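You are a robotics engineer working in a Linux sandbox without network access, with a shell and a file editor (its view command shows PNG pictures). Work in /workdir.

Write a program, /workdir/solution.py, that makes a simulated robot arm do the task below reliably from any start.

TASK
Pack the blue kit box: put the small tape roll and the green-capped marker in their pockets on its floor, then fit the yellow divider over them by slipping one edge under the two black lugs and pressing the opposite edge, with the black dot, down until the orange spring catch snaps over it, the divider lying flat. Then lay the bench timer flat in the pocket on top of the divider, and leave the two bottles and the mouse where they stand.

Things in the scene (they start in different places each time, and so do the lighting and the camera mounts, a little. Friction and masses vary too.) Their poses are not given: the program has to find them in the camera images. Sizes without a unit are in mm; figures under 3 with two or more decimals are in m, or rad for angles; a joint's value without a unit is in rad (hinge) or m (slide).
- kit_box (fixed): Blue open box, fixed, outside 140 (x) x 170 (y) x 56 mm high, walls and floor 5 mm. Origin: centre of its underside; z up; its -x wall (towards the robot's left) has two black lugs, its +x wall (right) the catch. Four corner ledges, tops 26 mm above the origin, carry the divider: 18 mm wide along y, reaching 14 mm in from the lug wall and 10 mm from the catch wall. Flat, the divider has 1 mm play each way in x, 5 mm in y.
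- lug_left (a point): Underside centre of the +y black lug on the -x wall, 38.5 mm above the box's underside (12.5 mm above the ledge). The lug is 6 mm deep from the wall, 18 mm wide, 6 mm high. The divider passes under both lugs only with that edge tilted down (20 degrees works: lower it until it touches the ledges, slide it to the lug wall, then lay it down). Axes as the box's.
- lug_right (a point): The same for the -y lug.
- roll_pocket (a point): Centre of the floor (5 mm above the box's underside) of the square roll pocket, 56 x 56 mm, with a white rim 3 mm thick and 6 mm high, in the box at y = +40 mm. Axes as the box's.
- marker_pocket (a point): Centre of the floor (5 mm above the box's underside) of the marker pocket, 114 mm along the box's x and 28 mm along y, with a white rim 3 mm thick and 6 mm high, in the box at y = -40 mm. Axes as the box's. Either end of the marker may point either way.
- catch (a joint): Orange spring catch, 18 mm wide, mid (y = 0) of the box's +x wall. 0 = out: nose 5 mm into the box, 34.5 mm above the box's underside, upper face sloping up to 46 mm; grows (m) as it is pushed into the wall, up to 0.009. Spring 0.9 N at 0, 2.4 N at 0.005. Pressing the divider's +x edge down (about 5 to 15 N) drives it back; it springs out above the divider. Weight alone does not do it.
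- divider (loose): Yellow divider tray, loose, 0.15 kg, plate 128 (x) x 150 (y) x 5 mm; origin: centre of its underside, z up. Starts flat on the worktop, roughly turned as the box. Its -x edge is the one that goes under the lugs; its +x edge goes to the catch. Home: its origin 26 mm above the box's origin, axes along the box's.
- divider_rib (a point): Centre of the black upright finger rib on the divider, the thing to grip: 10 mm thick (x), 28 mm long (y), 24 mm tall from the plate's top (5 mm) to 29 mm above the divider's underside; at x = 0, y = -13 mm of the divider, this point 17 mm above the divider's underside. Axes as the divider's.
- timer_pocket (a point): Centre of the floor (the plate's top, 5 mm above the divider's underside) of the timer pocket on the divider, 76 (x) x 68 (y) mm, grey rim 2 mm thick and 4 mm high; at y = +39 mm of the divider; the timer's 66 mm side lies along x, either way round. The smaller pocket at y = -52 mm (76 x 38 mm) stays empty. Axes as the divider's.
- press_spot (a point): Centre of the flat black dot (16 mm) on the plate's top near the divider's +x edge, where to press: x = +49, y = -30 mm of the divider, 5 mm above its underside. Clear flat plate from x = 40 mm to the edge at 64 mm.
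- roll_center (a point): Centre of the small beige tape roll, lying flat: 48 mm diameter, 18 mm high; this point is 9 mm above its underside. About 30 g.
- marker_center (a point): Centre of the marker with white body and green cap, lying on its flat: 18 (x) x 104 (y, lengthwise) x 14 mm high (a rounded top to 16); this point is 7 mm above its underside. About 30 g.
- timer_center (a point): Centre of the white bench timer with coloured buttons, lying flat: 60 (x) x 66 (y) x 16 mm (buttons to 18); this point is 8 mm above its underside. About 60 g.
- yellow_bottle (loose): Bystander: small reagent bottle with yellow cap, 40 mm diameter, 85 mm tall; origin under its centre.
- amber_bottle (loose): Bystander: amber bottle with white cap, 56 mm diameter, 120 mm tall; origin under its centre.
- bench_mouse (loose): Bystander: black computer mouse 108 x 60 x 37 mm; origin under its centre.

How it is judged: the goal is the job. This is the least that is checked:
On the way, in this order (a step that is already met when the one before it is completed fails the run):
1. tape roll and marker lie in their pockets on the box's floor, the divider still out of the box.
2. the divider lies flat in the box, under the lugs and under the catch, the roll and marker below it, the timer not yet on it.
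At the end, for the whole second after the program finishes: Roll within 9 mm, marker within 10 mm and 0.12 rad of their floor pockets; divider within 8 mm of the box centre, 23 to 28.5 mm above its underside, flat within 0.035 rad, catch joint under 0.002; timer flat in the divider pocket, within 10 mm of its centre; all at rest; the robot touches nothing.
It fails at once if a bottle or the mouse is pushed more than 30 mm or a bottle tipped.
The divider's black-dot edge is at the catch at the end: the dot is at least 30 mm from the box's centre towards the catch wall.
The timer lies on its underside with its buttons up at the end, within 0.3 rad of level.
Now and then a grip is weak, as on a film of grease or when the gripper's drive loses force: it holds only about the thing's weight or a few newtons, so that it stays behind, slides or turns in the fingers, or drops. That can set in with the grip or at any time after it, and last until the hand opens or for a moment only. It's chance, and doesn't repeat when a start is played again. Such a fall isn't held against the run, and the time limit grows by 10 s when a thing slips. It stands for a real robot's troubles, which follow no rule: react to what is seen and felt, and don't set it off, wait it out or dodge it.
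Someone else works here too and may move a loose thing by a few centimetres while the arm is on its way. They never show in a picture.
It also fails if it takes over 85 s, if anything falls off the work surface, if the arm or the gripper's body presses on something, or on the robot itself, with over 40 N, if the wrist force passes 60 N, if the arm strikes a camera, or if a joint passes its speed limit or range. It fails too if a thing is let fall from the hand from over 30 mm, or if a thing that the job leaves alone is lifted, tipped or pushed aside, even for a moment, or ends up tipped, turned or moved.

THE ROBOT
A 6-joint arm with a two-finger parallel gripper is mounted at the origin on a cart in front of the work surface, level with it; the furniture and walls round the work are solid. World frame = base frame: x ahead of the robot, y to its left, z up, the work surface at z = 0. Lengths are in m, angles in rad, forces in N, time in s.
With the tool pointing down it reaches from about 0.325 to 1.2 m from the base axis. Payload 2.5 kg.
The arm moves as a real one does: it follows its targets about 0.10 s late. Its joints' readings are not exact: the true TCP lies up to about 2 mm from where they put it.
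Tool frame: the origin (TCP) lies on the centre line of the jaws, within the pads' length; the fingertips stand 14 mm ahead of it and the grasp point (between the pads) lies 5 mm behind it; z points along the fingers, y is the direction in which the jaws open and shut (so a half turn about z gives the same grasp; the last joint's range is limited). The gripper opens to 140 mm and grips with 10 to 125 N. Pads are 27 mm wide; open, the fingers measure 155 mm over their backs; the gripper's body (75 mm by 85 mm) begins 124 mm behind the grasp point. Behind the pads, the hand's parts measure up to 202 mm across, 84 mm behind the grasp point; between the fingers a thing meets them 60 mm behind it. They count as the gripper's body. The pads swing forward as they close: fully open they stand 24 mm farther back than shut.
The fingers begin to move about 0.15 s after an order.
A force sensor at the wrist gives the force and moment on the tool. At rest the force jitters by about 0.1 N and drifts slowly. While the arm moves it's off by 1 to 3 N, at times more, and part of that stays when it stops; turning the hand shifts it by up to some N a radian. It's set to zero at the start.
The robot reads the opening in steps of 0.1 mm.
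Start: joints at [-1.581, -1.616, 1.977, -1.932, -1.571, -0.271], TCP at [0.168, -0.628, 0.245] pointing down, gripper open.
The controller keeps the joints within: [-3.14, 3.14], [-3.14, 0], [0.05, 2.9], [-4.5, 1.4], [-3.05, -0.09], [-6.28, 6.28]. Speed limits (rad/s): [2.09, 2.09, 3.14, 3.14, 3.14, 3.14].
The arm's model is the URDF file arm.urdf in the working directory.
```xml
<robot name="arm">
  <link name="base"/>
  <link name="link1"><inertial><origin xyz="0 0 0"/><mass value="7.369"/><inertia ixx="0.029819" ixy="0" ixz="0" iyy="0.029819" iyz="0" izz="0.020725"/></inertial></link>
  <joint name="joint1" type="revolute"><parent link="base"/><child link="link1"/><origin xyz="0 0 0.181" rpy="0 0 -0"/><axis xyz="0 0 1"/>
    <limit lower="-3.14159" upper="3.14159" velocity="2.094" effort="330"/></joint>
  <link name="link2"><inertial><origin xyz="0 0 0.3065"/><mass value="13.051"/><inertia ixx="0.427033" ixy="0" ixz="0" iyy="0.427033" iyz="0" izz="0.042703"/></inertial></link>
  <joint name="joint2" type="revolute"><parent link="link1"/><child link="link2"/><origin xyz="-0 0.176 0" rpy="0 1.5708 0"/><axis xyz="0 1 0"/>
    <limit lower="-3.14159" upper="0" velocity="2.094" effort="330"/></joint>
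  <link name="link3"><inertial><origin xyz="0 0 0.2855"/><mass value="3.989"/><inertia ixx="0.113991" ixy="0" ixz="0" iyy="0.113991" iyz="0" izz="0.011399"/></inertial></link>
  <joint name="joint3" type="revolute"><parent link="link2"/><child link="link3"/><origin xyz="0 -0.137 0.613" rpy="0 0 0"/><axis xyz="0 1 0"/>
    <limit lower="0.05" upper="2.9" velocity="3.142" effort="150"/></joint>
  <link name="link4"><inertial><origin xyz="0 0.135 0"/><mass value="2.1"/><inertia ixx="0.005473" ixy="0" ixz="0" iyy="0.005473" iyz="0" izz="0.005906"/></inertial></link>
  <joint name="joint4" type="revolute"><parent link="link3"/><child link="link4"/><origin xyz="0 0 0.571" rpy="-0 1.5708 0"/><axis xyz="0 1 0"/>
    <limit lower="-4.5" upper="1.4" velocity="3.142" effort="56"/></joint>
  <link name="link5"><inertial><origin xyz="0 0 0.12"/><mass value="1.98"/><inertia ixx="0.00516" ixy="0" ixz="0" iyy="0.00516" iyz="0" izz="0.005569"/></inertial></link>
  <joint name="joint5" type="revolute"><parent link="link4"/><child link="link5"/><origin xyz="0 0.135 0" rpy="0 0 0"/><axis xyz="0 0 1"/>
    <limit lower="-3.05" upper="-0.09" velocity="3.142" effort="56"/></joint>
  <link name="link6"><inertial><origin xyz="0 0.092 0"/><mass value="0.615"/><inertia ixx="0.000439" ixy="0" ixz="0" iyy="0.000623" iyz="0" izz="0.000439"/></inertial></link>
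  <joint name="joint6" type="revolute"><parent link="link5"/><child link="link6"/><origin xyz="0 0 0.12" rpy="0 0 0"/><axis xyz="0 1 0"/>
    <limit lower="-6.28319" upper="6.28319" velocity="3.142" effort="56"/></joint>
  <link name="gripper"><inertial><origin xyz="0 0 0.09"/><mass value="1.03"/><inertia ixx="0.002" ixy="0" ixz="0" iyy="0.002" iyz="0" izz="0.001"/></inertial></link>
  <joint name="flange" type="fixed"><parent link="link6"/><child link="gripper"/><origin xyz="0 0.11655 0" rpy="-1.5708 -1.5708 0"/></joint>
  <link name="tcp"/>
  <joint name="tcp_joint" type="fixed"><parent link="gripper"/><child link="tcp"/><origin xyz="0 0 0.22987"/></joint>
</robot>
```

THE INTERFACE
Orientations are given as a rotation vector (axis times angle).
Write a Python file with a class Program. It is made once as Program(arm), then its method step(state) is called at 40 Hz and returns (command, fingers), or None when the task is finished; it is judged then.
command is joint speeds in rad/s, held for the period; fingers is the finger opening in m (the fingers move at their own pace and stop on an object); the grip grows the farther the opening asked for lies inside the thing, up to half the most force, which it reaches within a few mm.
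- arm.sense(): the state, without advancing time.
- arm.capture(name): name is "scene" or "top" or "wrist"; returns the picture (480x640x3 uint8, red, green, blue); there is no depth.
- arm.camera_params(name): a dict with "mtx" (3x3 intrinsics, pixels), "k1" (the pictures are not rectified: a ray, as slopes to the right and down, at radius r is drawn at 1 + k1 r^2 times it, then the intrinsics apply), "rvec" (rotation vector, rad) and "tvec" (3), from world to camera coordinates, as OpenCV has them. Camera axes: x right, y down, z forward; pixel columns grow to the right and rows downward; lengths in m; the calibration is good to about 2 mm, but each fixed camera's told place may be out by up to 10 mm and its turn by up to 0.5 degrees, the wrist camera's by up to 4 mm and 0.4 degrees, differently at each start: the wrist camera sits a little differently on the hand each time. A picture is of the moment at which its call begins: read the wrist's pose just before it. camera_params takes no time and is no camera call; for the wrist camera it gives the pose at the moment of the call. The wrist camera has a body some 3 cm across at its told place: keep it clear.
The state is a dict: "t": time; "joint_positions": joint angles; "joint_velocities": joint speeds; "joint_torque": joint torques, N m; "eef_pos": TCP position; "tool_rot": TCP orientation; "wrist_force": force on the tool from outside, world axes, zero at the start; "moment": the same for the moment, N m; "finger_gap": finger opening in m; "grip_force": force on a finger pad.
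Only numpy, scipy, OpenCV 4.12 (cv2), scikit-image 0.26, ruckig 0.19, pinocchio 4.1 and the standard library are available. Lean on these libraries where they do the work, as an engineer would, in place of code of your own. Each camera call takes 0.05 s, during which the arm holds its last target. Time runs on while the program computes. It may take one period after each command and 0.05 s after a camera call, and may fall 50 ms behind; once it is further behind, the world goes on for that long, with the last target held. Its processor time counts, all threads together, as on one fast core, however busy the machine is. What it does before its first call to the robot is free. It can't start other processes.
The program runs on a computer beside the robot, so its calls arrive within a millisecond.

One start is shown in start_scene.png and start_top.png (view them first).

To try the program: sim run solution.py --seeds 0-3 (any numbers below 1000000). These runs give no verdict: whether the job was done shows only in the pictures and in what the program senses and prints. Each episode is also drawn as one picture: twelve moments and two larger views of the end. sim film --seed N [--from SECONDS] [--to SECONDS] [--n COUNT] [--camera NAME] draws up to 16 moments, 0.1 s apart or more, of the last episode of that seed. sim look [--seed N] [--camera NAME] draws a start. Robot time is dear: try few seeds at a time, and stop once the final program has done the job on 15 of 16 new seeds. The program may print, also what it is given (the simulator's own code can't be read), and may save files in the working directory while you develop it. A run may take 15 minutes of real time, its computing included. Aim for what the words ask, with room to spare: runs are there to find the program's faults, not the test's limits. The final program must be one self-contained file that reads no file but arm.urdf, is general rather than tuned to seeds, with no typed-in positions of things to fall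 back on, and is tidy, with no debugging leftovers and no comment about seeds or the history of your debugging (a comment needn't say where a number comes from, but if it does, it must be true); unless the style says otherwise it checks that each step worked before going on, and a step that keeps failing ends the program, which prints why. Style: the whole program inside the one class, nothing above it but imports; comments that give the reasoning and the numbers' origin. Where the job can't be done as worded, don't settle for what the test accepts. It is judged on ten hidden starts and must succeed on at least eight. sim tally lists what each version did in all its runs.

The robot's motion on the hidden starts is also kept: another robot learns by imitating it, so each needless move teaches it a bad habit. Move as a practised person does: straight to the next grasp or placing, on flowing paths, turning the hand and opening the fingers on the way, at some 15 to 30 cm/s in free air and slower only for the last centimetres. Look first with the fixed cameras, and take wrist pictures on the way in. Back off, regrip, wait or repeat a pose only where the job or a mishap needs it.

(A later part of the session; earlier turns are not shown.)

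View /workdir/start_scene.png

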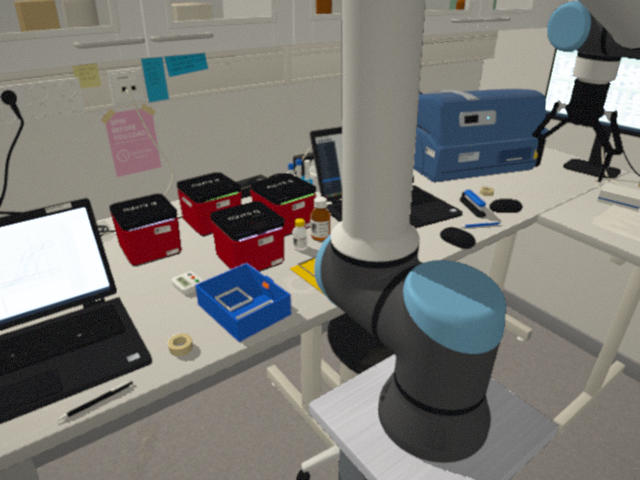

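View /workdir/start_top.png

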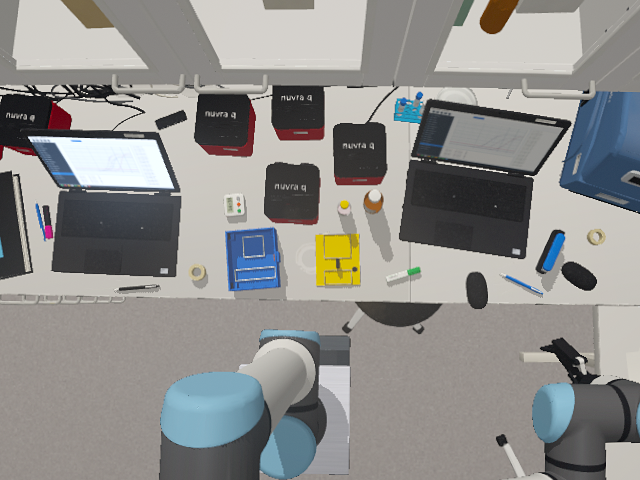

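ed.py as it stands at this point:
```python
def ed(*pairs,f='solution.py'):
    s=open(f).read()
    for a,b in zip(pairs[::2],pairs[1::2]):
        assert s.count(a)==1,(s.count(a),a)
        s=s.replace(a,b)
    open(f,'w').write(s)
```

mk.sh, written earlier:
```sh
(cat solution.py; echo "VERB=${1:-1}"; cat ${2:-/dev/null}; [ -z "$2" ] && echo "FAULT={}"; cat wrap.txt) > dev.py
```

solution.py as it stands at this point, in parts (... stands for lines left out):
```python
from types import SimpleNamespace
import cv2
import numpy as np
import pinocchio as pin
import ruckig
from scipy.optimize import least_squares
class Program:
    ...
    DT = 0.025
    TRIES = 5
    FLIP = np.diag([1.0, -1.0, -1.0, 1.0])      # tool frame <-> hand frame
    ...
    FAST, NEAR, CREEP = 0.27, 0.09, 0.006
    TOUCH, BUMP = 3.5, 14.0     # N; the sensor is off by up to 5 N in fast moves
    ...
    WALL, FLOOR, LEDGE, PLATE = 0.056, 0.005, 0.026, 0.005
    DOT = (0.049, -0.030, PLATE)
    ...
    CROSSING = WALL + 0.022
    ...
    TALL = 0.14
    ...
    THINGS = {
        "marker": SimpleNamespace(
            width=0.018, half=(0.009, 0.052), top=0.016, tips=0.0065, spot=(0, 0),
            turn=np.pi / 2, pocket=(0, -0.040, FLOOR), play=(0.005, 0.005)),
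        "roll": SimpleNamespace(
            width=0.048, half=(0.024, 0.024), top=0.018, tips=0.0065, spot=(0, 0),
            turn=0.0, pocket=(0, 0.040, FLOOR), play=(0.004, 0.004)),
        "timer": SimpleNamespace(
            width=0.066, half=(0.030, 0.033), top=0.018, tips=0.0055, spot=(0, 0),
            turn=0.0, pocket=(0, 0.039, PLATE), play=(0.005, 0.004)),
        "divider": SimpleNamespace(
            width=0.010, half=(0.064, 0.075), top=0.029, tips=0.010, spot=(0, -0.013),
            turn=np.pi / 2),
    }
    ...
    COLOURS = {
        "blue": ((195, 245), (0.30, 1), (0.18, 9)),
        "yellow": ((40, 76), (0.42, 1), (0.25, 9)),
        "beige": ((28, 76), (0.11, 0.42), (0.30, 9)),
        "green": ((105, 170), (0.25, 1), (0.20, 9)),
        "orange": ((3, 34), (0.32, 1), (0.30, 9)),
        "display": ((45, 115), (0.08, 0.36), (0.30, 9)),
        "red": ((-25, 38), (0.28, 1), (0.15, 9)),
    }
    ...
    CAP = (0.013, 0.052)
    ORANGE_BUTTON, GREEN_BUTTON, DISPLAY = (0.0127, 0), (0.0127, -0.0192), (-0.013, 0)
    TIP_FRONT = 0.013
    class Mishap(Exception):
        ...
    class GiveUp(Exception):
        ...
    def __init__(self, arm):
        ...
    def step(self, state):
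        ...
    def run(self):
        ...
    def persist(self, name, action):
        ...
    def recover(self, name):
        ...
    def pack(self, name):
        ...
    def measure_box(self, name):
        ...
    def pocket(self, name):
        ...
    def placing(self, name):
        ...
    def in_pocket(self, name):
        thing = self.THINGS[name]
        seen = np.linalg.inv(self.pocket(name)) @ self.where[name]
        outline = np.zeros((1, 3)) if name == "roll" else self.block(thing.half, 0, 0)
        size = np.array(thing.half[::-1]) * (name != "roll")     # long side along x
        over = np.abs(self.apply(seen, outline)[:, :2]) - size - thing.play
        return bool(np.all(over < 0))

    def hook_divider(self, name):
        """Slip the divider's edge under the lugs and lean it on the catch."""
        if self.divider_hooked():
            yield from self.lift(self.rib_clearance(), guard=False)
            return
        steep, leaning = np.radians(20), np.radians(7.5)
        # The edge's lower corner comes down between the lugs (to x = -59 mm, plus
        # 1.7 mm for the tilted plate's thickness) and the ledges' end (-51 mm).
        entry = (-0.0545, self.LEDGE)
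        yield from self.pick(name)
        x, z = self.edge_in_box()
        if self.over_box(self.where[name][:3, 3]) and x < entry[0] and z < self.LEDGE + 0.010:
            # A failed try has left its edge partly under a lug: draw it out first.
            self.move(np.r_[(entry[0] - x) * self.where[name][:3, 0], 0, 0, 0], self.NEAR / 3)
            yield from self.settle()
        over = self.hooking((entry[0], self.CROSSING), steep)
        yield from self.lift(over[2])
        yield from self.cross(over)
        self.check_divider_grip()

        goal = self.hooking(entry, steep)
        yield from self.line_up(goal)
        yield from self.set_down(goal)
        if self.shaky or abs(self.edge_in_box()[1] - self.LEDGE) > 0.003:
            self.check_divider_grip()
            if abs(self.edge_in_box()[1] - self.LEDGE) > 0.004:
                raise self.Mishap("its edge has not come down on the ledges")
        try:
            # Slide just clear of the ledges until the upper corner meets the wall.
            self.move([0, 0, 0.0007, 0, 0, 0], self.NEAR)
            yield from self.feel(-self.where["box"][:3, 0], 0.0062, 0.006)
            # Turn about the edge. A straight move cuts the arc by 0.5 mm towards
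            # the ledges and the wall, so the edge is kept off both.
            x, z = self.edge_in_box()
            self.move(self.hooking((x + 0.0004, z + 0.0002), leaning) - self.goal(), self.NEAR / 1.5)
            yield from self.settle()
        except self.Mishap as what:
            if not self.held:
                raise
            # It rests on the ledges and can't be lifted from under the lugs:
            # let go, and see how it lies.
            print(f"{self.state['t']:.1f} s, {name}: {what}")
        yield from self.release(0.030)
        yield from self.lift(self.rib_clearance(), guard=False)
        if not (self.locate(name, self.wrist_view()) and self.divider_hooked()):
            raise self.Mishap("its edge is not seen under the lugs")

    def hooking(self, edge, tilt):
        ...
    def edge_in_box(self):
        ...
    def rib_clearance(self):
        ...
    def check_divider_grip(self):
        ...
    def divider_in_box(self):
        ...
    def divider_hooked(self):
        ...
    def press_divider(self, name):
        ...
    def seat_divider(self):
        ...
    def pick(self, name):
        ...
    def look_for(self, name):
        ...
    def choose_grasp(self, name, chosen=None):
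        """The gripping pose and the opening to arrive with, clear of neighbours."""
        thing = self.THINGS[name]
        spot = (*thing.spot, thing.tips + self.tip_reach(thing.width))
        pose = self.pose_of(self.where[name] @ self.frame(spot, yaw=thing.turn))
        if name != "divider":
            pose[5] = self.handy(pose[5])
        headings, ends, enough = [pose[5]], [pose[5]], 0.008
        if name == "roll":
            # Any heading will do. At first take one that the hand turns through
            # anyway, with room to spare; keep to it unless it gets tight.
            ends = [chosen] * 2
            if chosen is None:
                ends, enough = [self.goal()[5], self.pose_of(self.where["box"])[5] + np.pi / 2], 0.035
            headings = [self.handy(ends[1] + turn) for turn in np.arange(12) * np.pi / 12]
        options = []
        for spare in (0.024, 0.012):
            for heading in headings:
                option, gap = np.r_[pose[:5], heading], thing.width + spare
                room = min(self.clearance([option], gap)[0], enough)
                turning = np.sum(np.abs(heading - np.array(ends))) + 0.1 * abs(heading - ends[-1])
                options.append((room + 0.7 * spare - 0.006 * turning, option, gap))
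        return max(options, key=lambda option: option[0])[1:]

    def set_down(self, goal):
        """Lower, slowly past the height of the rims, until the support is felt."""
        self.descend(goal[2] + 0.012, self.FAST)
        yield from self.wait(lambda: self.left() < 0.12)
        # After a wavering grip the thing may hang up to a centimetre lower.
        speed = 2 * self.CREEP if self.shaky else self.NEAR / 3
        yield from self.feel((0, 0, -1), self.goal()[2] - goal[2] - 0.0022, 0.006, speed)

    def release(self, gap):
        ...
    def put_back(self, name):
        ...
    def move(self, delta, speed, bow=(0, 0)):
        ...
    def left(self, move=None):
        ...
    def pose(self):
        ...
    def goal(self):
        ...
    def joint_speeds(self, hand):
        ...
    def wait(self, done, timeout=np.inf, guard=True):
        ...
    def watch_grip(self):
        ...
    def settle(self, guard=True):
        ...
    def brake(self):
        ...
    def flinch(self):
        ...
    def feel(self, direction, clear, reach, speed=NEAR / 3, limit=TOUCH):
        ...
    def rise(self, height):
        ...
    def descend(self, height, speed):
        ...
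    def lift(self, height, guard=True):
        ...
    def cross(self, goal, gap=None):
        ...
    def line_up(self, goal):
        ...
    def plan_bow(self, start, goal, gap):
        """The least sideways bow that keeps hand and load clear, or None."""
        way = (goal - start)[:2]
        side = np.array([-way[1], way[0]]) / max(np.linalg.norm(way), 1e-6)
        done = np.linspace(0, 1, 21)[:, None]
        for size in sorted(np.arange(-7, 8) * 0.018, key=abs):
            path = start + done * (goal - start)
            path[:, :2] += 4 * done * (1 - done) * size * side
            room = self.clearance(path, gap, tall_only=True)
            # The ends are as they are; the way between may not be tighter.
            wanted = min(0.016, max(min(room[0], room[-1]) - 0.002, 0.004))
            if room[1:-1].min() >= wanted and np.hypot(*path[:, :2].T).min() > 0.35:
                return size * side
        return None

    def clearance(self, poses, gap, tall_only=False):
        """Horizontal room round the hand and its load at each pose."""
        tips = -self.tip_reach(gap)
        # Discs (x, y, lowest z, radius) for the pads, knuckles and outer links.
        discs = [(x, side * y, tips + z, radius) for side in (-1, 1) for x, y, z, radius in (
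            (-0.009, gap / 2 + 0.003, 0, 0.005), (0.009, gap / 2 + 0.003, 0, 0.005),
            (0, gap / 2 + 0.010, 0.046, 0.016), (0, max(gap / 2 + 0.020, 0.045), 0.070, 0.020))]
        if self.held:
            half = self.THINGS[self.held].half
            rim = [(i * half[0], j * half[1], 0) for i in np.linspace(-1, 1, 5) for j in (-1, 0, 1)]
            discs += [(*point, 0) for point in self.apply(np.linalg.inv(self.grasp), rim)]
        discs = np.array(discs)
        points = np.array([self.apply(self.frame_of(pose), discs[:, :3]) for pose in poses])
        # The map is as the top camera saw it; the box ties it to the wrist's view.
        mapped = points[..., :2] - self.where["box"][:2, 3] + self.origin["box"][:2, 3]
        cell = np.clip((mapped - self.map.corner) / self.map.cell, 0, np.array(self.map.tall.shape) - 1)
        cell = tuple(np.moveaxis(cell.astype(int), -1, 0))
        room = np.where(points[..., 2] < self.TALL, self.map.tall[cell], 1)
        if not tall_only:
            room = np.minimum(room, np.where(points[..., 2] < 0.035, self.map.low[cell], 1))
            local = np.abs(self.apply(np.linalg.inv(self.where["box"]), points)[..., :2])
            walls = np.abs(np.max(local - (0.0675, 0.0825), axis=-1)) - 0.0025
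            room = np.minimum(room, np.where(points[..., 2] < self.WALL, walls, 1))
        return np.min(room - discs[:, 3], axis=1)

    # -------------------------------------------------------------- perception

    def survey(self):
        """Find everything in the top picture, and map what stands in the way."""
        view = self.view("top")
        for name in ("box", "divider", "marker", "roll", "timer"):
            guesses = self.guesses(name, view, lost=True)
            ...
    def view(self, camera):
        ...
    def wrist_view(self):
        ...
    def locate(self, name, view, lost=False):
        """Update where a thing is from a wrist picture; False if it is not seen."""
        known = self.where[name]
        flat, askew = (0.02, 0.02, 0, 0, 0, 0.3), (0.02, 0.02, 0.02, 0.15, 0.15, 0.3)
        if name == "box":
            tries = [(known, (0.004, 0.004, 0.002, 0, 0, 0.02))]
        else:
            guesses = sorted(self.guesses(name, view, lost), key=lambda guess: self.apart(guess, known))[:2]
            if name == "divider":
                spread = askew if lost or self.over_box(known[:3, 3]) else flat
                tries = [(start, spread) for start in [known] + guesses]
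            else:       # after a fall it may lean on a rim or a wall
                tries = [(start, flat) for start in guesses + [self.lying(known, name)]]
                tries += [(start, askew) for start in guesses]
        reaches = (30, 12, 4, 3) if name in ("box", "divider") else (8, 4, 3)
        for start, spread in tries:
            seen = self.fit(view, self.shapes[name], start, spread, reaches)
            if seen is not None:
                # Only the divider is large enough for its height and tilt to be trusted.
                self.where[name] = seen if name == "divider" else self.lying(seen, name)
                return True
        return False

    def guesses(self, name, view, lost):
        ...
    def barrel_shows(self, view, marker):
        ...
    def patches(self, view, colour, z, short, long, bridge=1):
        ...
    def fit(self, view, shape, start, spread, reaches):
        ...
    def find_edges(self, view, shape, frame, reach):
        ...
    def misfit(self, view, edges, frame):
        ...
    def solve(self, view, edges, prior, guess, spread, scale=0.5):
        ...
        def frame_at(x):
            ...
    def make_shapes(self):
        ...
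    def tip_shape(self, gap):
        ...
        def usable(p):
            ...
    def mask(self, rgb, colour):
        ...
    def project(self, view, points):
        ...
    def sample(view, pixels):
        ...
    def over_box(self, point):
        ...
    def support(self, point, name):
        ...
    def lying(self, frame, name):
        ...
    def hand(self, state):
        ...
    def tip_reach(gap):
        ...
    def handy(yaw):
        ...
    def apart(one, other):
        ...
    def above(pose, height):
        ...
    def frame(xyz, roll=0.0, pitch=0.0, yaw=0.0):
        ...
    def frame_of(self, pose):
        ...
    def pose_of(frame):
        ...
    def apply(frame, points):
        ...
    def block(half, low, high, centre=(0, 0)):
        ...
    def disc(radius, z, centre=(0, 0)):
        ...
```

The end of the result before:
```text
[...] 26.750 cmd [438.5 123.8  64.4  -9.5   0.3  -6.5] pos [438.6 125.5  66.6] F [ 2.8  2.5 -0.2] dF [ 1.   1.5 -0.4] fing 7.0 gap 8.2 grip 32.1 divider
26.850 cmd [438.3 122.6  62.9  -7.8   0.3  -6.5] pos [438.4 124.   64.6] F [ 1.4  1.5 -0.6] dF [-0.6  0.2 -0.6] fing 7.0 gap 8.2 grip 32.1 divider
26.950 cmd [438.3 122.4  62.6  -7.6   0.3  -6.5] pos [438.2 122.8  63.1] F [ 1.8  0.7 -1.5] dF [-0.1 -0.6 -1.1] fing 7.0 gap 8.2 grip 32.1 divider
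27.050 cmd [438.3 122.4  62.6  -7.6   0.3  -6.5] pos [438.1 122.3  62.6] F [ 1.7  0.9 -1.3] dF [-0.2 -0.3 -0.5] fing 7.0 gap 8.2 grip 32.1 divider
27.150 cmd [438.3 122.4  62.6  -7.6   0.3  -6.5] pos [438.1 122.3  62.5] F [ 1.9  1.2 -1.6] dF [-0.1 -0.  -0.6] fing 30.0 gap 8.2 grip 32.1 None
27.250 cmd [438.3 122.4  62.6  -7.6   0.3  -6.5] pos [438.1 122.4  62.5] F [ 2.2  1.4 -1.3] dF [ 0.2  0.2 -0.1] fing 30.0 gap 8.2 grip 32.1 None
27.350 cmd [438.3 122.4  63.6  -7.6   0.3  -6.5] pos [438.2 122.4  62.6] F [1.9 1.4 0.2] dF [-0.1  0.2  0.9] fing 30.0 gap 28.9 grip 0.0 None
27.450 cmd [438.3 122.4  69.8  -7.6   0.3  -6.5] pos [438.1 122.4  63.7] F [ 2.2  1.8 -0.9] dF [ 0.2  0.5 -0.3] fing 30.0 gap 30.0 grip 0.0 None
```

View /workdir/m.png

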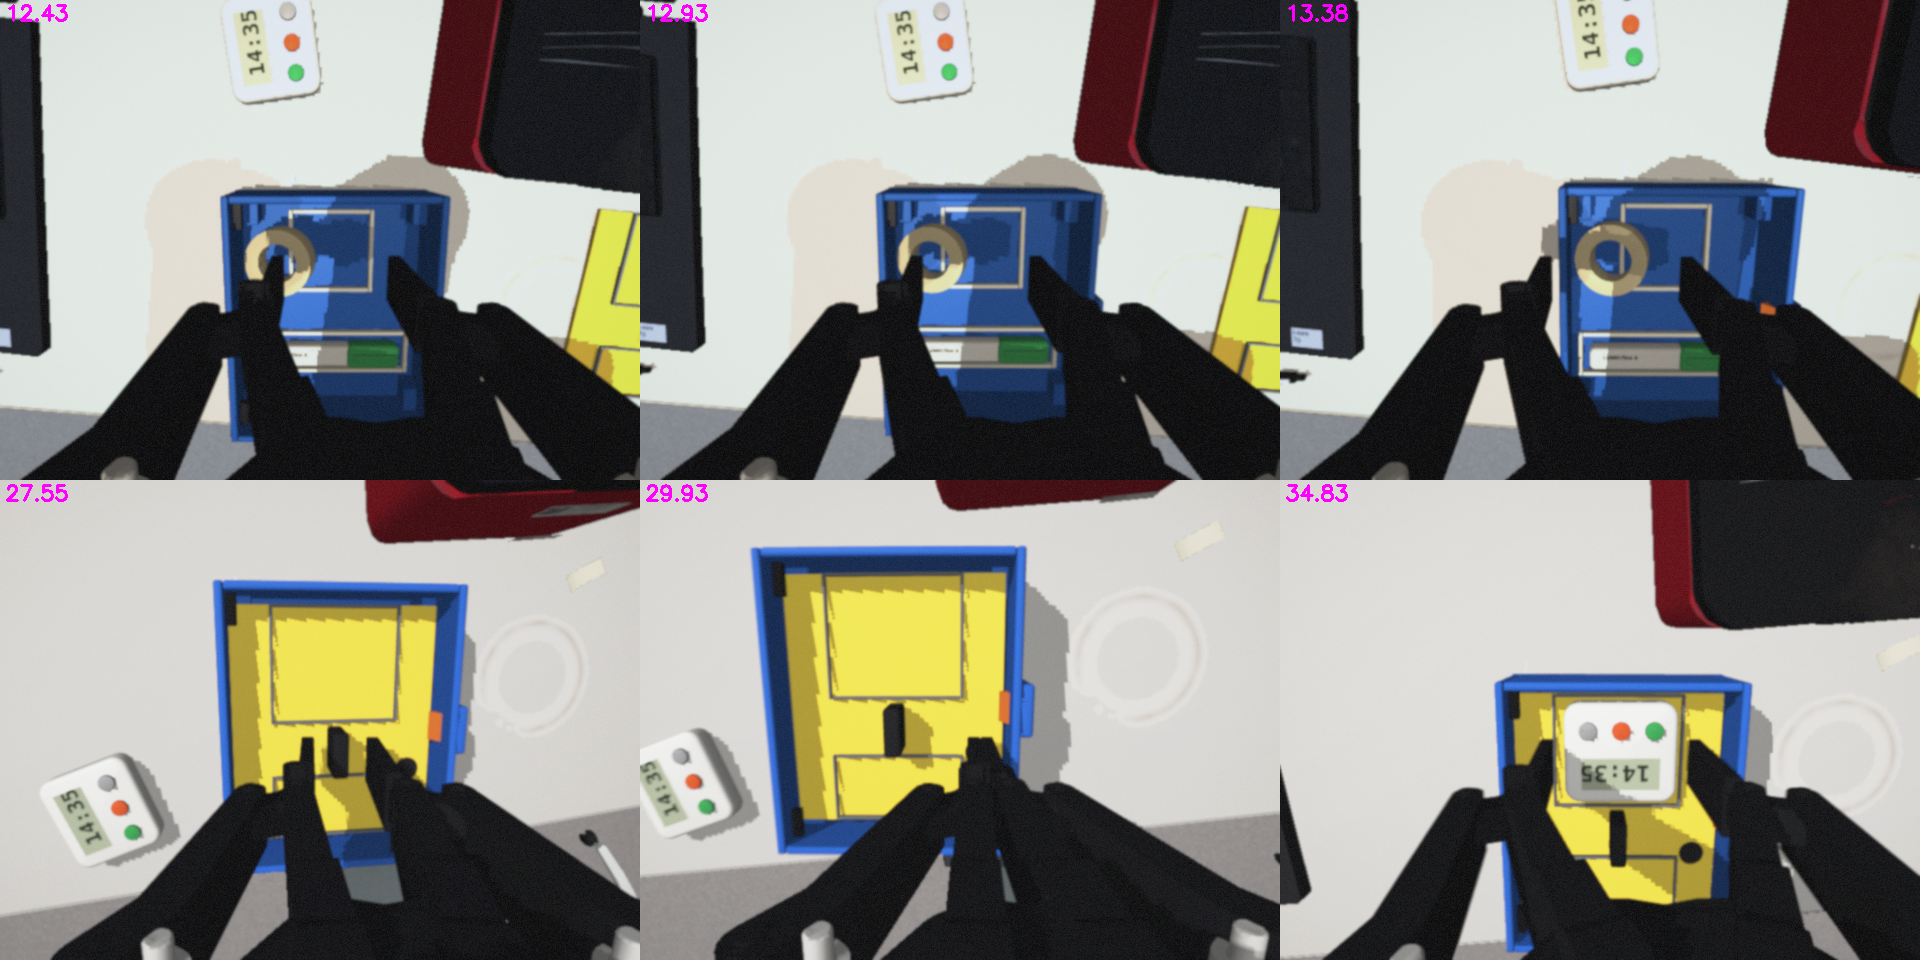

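```bash
cd /workdir; python3 - <<'E'
from ed import ed
s=open('solution.py').read()
def between(a,b): i=s.index(a); return s[i:s.index(b,i)]
ed('np.radians(7.5)','np.radians(6.5)',
'''        over = np.abs(self.apply(seen, outline)[:, :2]) - size - thing.play
        return bool(np.all(over < 0))''','''        spare = size + thing.play - np.abs(self.apply(seen, outline)[:, :2])
        return bool(np.all(spare > 0.001))      # any closer, it might be on the rim''',
'''                # Only the divider is large enough for its height and tilt to be trusted.
                self.where[name] = seen if name == "divider" else self.lying(seen, name)
''','''                # Only the divider is large enough for its height and tilt to be trusted.
                raised = name == "divider" and seen[2, 3] > 0.007
                self.where[name] = seen if raised else self.lying(seen, name)
''',
'''        spot = (*thing.spot, thing.tips + self.tip_reach(thing.width))
''','''        boxed = self.over_box(self.where[name][:3, 3])      # then keep well over the rims
        spot = (*thing.spot, thing.tips + 0.002 * boxed + self.tip_reach(thing.width))
''',
between('        options = []','    def set_down'),
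'''        options = []
        for spare in (0.024, 0.012, 0.007):
            for heading in headings:
                option, gap = np.r_[pose[:5], heading], thing.width + spare
                room = min(self.room_to_grip(name, option, gap), enough)
                turning = np.sum(np.abs(heading - np.array(ends))) + 0.1 * abs(heading - ends[-1])
                merit = room + 0.3 * spare - 0.006 * turning + 10 * min(room - 0.002, 0)
                options.append((merit, room, option, gap))
        _, room, pose, gap = max(options, key=lambda option: option[0])
        if boxed and room < -0.002:
            raise self.GiveUp(f"the {name} has fallen where the fingers can't get round it")
        return pose, gap

''',
'room = self.clearance(path, gap, tall_only=True)','''points, radii = self.hand_discs(path, gap)
            room = np.min(self.mapped_room(points, self.map.tall, self.TALL) - radii, axis=1)''',
between('    def clearance','    # -------------------------------------------------------------- perception'),
'''    def room_to_grip(self, name, pose, gap):
        """Least horizontal room between the open hand and anything but this thing."""
        (points,), radii = self.hand_discs([pose], gap)
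        x, y = np.abs(self.apply(np.linalg.inv(self.where["box"]), points)[:, :2]).T
        # Both fingers must be on the thing's own side of the walls.
        if self.over_box(pose[:3]):
            blocks = [(np.minimum(0.065 - x, 0.080 - y), self.WALL),
                      (np.maximum(0.051 - x, 0.062 - y), self.LEDGE)]
        else:
            blocks = [(np.maximum(x - 0.070, y - 0.085), self.WALL)]
        for other, thing in self.THINGS.items():
            if other != name:
                half = (0.005, 0.014) if other == "divider" else thing.half     # its rib
                local = self.apply(np.linalg.inv(self.where[other]), points)[:, :2] - thing.spot
                blocks.append((np.max(np.abs(local) - half, axis=1), self.where[other][2, 3] + thing.top))
        rooms = [np.where(points[:, 2] < top, distance, 1) for distance, top in blocks]
        rooms += [self.mapped_room(points, self.map.tall, self.TALL), self.mapped_room(points, self.map.low, 0.035)]
        return np.min(rooms - radii)

    def hand_discs(self, poses, gap):
        """The hand and its load at each pose, as the lowest points and the radii
        of discs: the pads' corners, the knuckles, the outer links, the load's rim."""
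        tips = -self.tip_reach(gap)
        discs = [(x, side * y, tips + z, radius) for side in (-1, 1) for x, y, z, radius in (
            (-0.010, gap / 2 + 0.0035, 0, 0.004), (0.010, gap / 2 + 0.0035, 0, 0.004),
            (0, gap / 2 + 0.010, 0.046, 0.016), (0, max(gap / 2 + 0.020, 0.045), 0.070, 0.020))]
        if self.held:
            half = self.THINGS[self.held].half
            rim = [(i * half[0], j * half[1], 0) for i in np.linspace(-1, 1, 5) for j in (-1, 0, 1)]
            discs += [(*point, 0) for point in self.apply(np.linalg.inv(self.grasp), rim)]
        discs = np.array(discs)
        return np.array([self.apply(self.frame_of(pose), discs[:, :3]) for pose in poses]), discs[:, 3]

    def mapped_room(self, points, distances, top):
        """Distance to the mapped obstacles, for the points that are below their top."""
        # The map is as the top camera saw it; the box ties it to the wrist's view.
        mapped = points[..., :2] - self.where["box"][:2, 3] + self.origin["box"][:2, 3]
        cells = np.clip((mapped - self.map.corner) / self.map.cell, 0, np.array(distances.shape) - 1).astype(int)
        return np.where(points[..., 2] < top, distances[cells[..., 0], cells[..., 1]], 1)

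''')
E
cat > f1.txt <<'E'
def D(n,at,dur=.1,o=.003): return dict(n=n,at=at,dur=dur,open=o)
FAULT={'0.0973':[D('marker',1.1,.2),D('divider',1.2,.2)],
'0.1142':[D('marker',1.8,.2),D('divider',2.0,.2),D('timer',.9,.2)],
'0.1091':[D('roll',1.2,.2),D('divider',1.5,.2)],
'0.1150':[D('roll',1.0,.2),D('divider',.9,.2),D('timer',1.1,.2)]}
E
sh mk.sh 1 f1.txt; sim run dev.py --seeds 8-11 | grep -v -e picked -e bow -e 'locate box True' | cut -c1-170
```

```text
seed 8: ran (40.63 s)
  peaks (forces smoothed over 0.04 s; joint_speed as a share of its limit): {'wrist_N': 20.88, 'joint_speed': 0.61}; upsets: ['roll was moved 16 mm at 5.6 s']
  printed:
    log 0.1091
       [1.82] locate marker True [400.3, -313.1, 0.0, 0.0, -0.0, 169.5] inbox 
       [2.30] locate marker True [400.5, -314.1, 0.0, 0.0, -0.0, 168.7] inbox 
       [7.25] feel True F [-1.2 -0.1  4.1] obj [-0.0, -40.0, 5.2, -0.0, -0.0, -90.0] 
       [7.80] locate marker True [414.3, 131.9, 5.0, 0.0, 0.0, -176.5] inbox [0.2, -40.2, 5.0, 0.0, 0.0, -90.5]
       [8.55] locate roll True [415.5, 288.6, 0.0, 0.0, 0.0, -0.2] inbox 
       [9.15] locate roll True [415.6, 288.1, 0.0, 0.0, -0.0, 0.1] inbox 
       [11.38] INJECT {'n': 'roll', 'at': 1.2, 'dur': 0.2, 'open': 0.003, 't0': 10.15, 'on': 11.375} [455.4, 212.3, 96.8, -0.0, 0.0, -40.6]
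    11.8 s, roll: it has slipped out of the fingers
       [12.43] locate roll True [485.7, 173.5, 5.0, 0.0, 0.0, -1.0] inbox [-36.3, 33.8, 5.0, 0.0, -0.0, 85.0]
       [13.95] locate roll True [486.9, 174.8, 5.0, 0.0, 0.0, -0.3] inbox [-37.6, 35.2, 5.0, 0.0, -0.0, 85.8]
       [14.38] locate roll True [487.1, 174.6, 5.0, 0.0, -0.0, 0.4] inbox [-37.3, 35.3, 5.0, 0.0, -0.0, 86.4]
       [18.62] feel True F [ 1.4 -0.1  3.7] obj [0.1, 40.3, 4.5, -0.0, 0.0, -168.6] 
       [19.20] locate roll True [495.3, 137.8, 5.0, 0.0, 0.0, -0.4] inbox [-0.2, 41.4, 5.0, 0.0, -0.0, 85.7]
       [20.43] locate divider True [461.6, -122.4, 0.0, 0.0, 0.0, -91.8] inbox 
       [20.82] locate divider True [461.7, -121.2, 0.0, 0.0, 0.0, -91.8] inbox 
       [23.43] INJECT {'n': 'divider', 'at': 1.5, 'dur': 0.2, 'open': 0.003, 't0': 21.925, 'on': 23.425} [442.5, 81.1, 122.5, -15.7, 0.1, 2.7]
       [23.48] inhand [-0.0, 0.0, 0.0, 0.0, -0.0, 0.0]
    23.9 s, divider: it has slipped out of the fingers
       [24.48] locate divider True [455.5, 119.3, 40.8, -0.3, -18.5, -83.9] inbox [15.5, 0.5, 40.8, -0.3, -18.5, 2.2]
       [24.77] locate divider True [455.4, 119.3, 41.1, -0.4, -18.6, -83.9] inbox [15.5, 0.4, 41.1, -0.4, -18.6, 2.2]
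       [25.02] locate divider True [455.4, 119.1, 40.9, -0.2, -18.9, -83.8] inbox [15.8, 0.3, 40.9, -0.2, -18.9, 2.2]
       [26.55] inhand [0.0, 0.0, 0.0, 0.0, 0.0, 0.0]
       [27.85] feel True F [-0.8 -0.8  4.1] obj [5.7, 0.1, 48.7, 0.0, -20.0, -0.0] [-54.4  27. ]
       [28.73] feel True F [ 0.6 -4.   1.2] obj [-3.3, 0.2, 49.7, 0.0, -20.0, -0.0] [-63.3  27.8]
       [30.18] locate divider True [454.0, 135.2, 33.6, 0.8, -4.9, -85.9] inbox [-0.4, 0.0, 33.6, 0.8, -4.9, 0.1]
       [32.60] feel True F [-5.8 -0.1 20.5] obj 45.1 
       [32.92] locate divider True [454.5, 135.1, 27.2, 0.6, -1.2, -85.8] inbox [-0.3, 0.5, 27.2, 0.6, -1.2, 0.3]
       [34.05] locate timer True [631.9, 188.3, 0.0, 0.0, 0.0, -78.5] inbox 
       [34.52] locate timer True [631.2, 188.2, 0.0, 0.0, 0.0, -78.2] inbox 
       [38.35] feel True F [-1.   0.1  3.9] obj [-0.5, 39.5, 31.4, -0.0, 0.0, 90.3] 
       [38.85] locate timer True [492.9, 137.8, 31.0, 0.0, -0.0, 4.6] inbox [-0.4, 39.1, 31.0, 0.0, -0.0, 90.7]
seed 9: ran (43.5 s)
  peaks (forces smoothed over 0.04 s; joint_speed as a share of its limit): {'wrist_N': 20.14, 'joint_speed': 0.58}; upsets: ['roll was moved 22 mm at 11.0 s']
  printed:
    log 0.0973
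       [1.93] locate marker True [420.2, -303.5, 0.0, 0.0, -0.0, 171.8] inbox 
       [2.55] locate marker True [419.4, -304.8, 0.0, 0.0, -0.0, 171.9] inbox 
       [4.62] INJECT {'n': 'marker', 'at': 1.1, 'dur': 0.2, 'open': 0.003, 't0': 3.525, 'on': 4.625} [425.3, -203.9, 98.6, -0.0, 0.0, -92.2]
    5.0 s, marker: it has slipped out of the fingers
       [5.65] locate marker True [422.9, -100.8, 5.0, 0.0, 0.0, -171.4] inbox [3.1, -37.1, 5.0, 0.0, 0.0, -85.4]
       [5.65] locate marker True [424.4, -100.6, 5.0, 0.0, 0.0, -175.5] inbox [3.0, -35.5, 5.0, 0.0, 0.0, -89.4]
       [6.12] locate marker True [424.9, -100.3, 5.0, 0.0, 0.0, -176.5] inbox [2.8, -35.0, 5.0, 0.0, 0.0, -90.5]
       [9.22] feel True F [-0.7  0.4  3.9] obj [-0.0, -40.0, 5.2, -0.0, -0.0, -90.0] 
       [9.78] locate marker True [421.9, -105.0, 5.0, 0.0, 0.0, -175.9] inbox [0.2, -38.5, 5.0, 0.0, 0.0, -89.9]
       [11.57] locate roll True [617.6, 169.8, 0.0, 0.0, 0.0, -25.5] inbox 
       [12.28] locate roll True [616.5, 169.4, 0.0, 0.0, -0.0, 12.3] inbox 
       [16.65] feel True F [-2.8  1.   8.6] obj [0.0, 40.0, 5.1, -0.0, 0.0, 173.3] 
       [17.23] locate roll True [500.0, -99.6, 5.0, 0.0, 0.0, -6.1] inbox [-0.5, 40.4, 5.0, 0.0, -0.0, 80.1]
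       [18.25] locate divider True [461.6, 110.8, 0.0, 0.0, 0.0, -84.1] inbox 
       [18.73] locate divider True [461.7, 109.7, 0.0, 0.0, 0.0, -84.2] inbox 
       [21.02] INJECT {'n': 'divider', 'at': 1.2, 'dur': 0.2, 'open': 0.003, 't0': 19.8, 'on': 21.025} [447.5, -19.6, 122.4, -12.2, -0.0, 4.6]
       [21.18] inhand [0.0, 0.0, 0.0, 0.0, 0.0, 0.0]
    21.5 s, divider: it has slipped out of the fingers
       [22.07] locate divider True [462.5, -100.8, 44.2, 9.2, -2.9, -86.0] inbox [-1.8, 3.0, 44.2, 9.2, -2.9, 0.2]
       [22.35] locate divider True [463.4, -100.7, 43.2, 12.9, -2.0, -85.4] inbox [-1.8, 3.8, 43.2, 12.9, -2.0, 0.8]
       [22.93] locate divider True [464.4, -97.8, 44.6, 29.9, 0.6, -88.0] inbox [-4.7, 5.0, 44.6, 29.9, 0.6, -1.9]
       [23.45] locate divider True [468.6, -92.6, 21.1, 40.5, 6.7, -89.1] inbox [-9.5, 9.6, 21.1, 40.5, 6.7, -3.0]
       [24.12] locate divider True [461.2, -94.6, 37.9, -1.4, 18.7, -86.5] inbox [-8.1, 2.1, 37.9, -1.4, 18.7, -0.3]
       [24.93] locate divider True [460.5, -94.8, 37.2, 0.3, 19.1, -86.4] inbox [-7.9, 1.4, 37.2, 0.3, 19.1, -0.2]
    25.1 s, divider: it does not keep still
       [25.70] locate divider True [460.6, -95.0, 37.8, 0.3, 19.2, -86.3] inbox [-7.6, 1.5, 37.8, 0.3, 19.2, -0.2]
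       [26.02] locate divider True [460.6, -95.0, 38.2, 0.2, 19.2, -86.3] inbox [-7.6, 1.5, 38.2, 0.2, 19.2, -0.2]
       [26.15] locate divider True [460.6, -95.1, 38.3, 0.2, 19.6, -86.4] inbox [-7.6, 1.5, 38.3, 0.2, 19.6, -0.2]
       [28.23] inhand [0.0, 0.0, 0.0, 0.0, 0.0, 0.0]
       [29.55] feel True F [-0.8 -0.4  4.1] obj [5.7, 0.2, 48.6, 0.0, -20.0, -0.0] [-54.4  26.9]
       [30.48] feel True F [ 0.5 -3.9  0.6] obj [-3.5, 0.3, 49.7, 0.0, -20.0, -0.0] [-63.5  27.8]
       [31.93] locate divider True [459.4, -102.3, 32.1, 0.7, -5.1, -85.9] inbox [-0.5, -0.2, 32.1, 0.7, -5.1, 0.2]
       [34.23] feel True F [-3.9  3.1 19.6] obj 45.1 
       [34.55] locate divider True [459.8, -102.2, 26.6, 0.7, -0.6, -85.8] inbox [-0.6, 0.2, 26.6, 0.7, -0.6, 0.4]
       [36.40] locate timer True [405.3, 279.5, 0.0, 0.0, 0.0, -96.1] inbox 
       [36.95] locate timer True [405.1, 278.7, 0.0, 0.0, 0.0, -95.9] inbox 
       [41.25] feel True F [-0.5  0.6  4.2] obj [-0.9, 39.2, 31.5, -0.0, -0.0, 90.4] 
       [41.75] locate timer True [498.1, -99.5, 31.0, 0.0, -0.0, 4.2] inbox [-0.7, 38.6, 31.0, 0.0, -0.0, 90.3]
seed 10: ran (16.05 s)
  peaks (forces smoothed over 0.04 s; joint_speed as a share of its limit): {'wrist_N': 6.12, 'joint_speed': 0.57}
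  printed:
    log 0.1150
       [1.88] locate marker True [417.4, -312.5, 0.0, 0.0, -0.0, 164.5] inbox 
       [2.35] locate marker True [417.6, -313.2, 0.0, 0.0, -0.0, 163.9] inbox 
       [7.20] feel True F [-0.9  0.2  3.7] obj [-0.0, -40.0, 5.2, -0.0, -0.0, -90.0] 
       [7.75] locate marker True [424.5, 110.6, 5.0, 0.0, -0.0, 174.8] inbox [0.5, -39.6, 5.0, 0.0, 0.0, -90.6]
       [8.80] locate roll True [638.1, 175.8, 0.0, 0.0, -0.0, 0.9] inbox 
       [9.28] locate roll True [637.8, 175.6, 0.0, 0.0, -0.0, 1.8] inbox 
       [11.28] INJECT {'n': 'roll', 'at': 1.0, 'dur': 0.2, 'open': 0.003, 't0': 10.275, 'on': 11.275} [582.1, 146.0, 96.9, 0.0, -0.0, -39.6]
    11.7 s, roll: it has slipped out of the fingers
       [12.32] locate roll False [508.5, 107.1, 5.0, 0.0, -0.0, 59.7] inbox [-2.7, 44.4, 5.0, 0.0, -0.0, 154.3]
       [13.22] locate roll False [508.5, 107.1, 5.0, 0.0, -0.0, 59.7] inbox [-2.7, 44.4, 5.0, 0.0, -0.0, 154.3]
       [14.65] locate roll False [508.5, 107.1, 5.0, 0.0, -0.0, 59.7] inbox [-2.7, 44.4, 5.0, 0.0, -0.0, 154.3]
    Stopped at 14.7 s: the roll is nowhere to be seen the right way up
seed 11: ran (45.23 s)
  peaks (forces smoothed over 0.04 s; joint_speed as a share of its limit): {'wrist_N': 33.12, 'joint_speed': 0.71}
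  printed:
    log 0.1142
       [1.70] locate marker True [404.0, -349.2, 0.0, 0.0, 0.0, -172.3] inbox 
       [2.27] locate marker True [402.5, -350.9, 0.0, 0.0, 0.0, -171.6] inbox 
       [5.08] INJECT {'n': 'marker', 'at': 1.8, 'dur': 0.2, 'open': 0.003, 't0': 3.25, 'on': 5.075} [400.3, -54.1, 98.6, 0.0, -0.0, -91.1]
    5.5 s, marker: it has slipped out of the fingers
       [6.10] locate marker True [402.2, 14.8, 0.0, 0.0, 0.0, -167.4] inbox 
       [6.67] locate marker True [404.4, 14.5, 0.0, 0.0, 0.0, -170.1] inbox 
       [7.15] locate marker True [403.6, 15.2, 0.0, 0.0, 0.0, -169.6] inbox 
       [10.97] feel True F [-1.5 -0.1  5.8] obj [0.0, -40.0, 4.9, 0.0, -0.0, -90.0] 
       [11.53] locate marker True [415.2, 118.8, 5.0, 0.0, -0.0, 172.9] inbox [3.4, -36.2, 5.0, 0.0, 0.0, -90.7]
    11.5 s, marker: it is not seen in its pocket
       [11.95] locate marker True [415.0, 118.6, 5.0, 0.0, -0.0, 173.0] inbox [3.6, -36.4, 5.0, 0.0, 0.0, -90.7]
       [11.95] locate marker True [415.1, 118.6, 5.0, 0.0, -0.0, 172.8] inbox [3.6, -36.2, 5.0, 0.0, 0.0, -90.8]
       [12.35] locate marker True [415.2, 118.4, 5.0, 0.0, -0.0, 172.8] inbox [3.7, -36.2, 5.0, 0.0, 0.0, -90.8]
       [15.20] feel True F [-2.7 -0.1  9.2] obj [0.0, -39.9, 5.1, 0.0, 0.0, -90.0] 
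       [15.75] locate marker True [411.6, 122.8, 5.0, 0.0, -0.0, 173.7] inbox [-0.2, -40.2, 5.0, 0.0, 0.0, -89.9]
       [16.77] locate roll True [628.3, 196.2, 0.0, 0.0, 0.0, -13.4] inbox 
       [17.32] locate roll True [626.9, 195.4, 0.0, 0.0, -0.0, 5.3] inbox 
       [20.95] feel True F [-1.   0.2  3.7] obj [0.0, 40.0, 5.2, 0.0, 0.0, 131.7] 
       [21.52] locate roll True [490.7, 113.5, 5.0, 0.0, -0.0, 0.7] inbox [-0.2, 39.8, 5.0, 0.0, -0.0, 97.2]
       [22.60] locate divider True [450.0, -105.2, 0.0, 0.0, 0.0, -95.1] inbox 
       [23.05] locate divider True [450.9, -102.6, 0.0, 0.0, 0.0, -95.0] inbox 
       [25.55] inhand [-0.0, 0.0, 0.0, 0.0, -0.0, 0.0]
       [26.12] INJECT {'n': 'divider', 'at': 2.0, 'dur': 0.2, 'open': 0.003, 't0': 24.125, 'on': 26.125} [438.2, 121.9, 87.7, -20.0, 0.0, -6.5]
       [26.52] feel True F [-3.9  8.7 24.1] obj [5.7, 0.0, 52.1, 0.0, -20.0, -0.0] [-54.5  30.4]
       [26.52] inhand [-2.6, 0.1, -10.2, 1.4, 0.4, -0.3]
    26.5 s, divider: it has slipped in the fingers
       [29.57] feel True F [-2.1  1.2 10.7] obj [219.1, 24.9, -0.2, 0.0, -0.0, 1.5] [155.1  -0. ]
       [29.85] locate divider True [451.5, -105.6, 0.0, 0.0, 0.0, -94.7] inbox 
       [30.18] locate divider True [451.3, -105.5, 0.0, 0.0, 0.0, -94.7] inbox 
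       [30.32] locate divider True [451.2, -105.5, 0.0, 0.0, 0.0, -94.7] inbox 
       [32.88] inhand [0.0, 0.0, 0.0, 0.0, -0.0, 0.0]
       [34.27] feel True F [-1.  -0.8  4.1] obj [5.7, 0.0, 48.0, 0.0, -20.0, -0.0] [-54.4  26.3]
       [35.12] feel True F [-0.  -4.2  1.8] obj [-3.2, -0.1, 48.9, -0.0, -20.0, 0.0] [-63.1  27. ]
       [36.55] locate divider True [451.3, 118.0, 34.1, 0.8, -4.1, -96.4] inbox [-0.2, 0.1, 34.1, 0.8, -4.1, 0.1]
       [39.02] feel True F [-5.  -0.4 20.2] obj 45.1 
       [39.35] locate divider True [451.9, 117.9, 28.4, 0.8, -1.6, -96.4] inbox [-0.2, 0.7, 28.4, 0.8, -1.6, 0.1]
       [40.35] locate timer True [410.1, 278.5, 0.0, 0.0, 0.0, -76.6] inbox 
       [40.88] locate timer True [410.1, 276.4, 0.0, 0.0, 0.0, -76.0] inbox 
       [42.83] INJECT {'n': 'timer', 'at': 0.9, 'dur': 0.2, 'open': 0.003, 't0': 41.9, 'on': 42.825} [431.4, 233.8, 93.6, 0.0, -0.0, -57.6]
    43.3 s, timer: it has slipped out of the fingers
       [43.88] locate timer True [451.7, 153.2, 31.0, 0.0, 0.0, -8.4] inbox [-35.2, -3.5, 31.0, 0.0, -0.0, 88.1]
    Stopped at 43.9 s: the timer has fallen where the fingers can't get round it
seed 8 drawn, picture: /workdir/pics/film_39_8.png
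seed 9 drawn, picture: /workdir/pics/film_39_9.png
seed 10 drawn, picture: /workdir/pics/film_39_10.png
seed 11 drawn, picture: /workdir/pics/film_39_11.png
4 run
```

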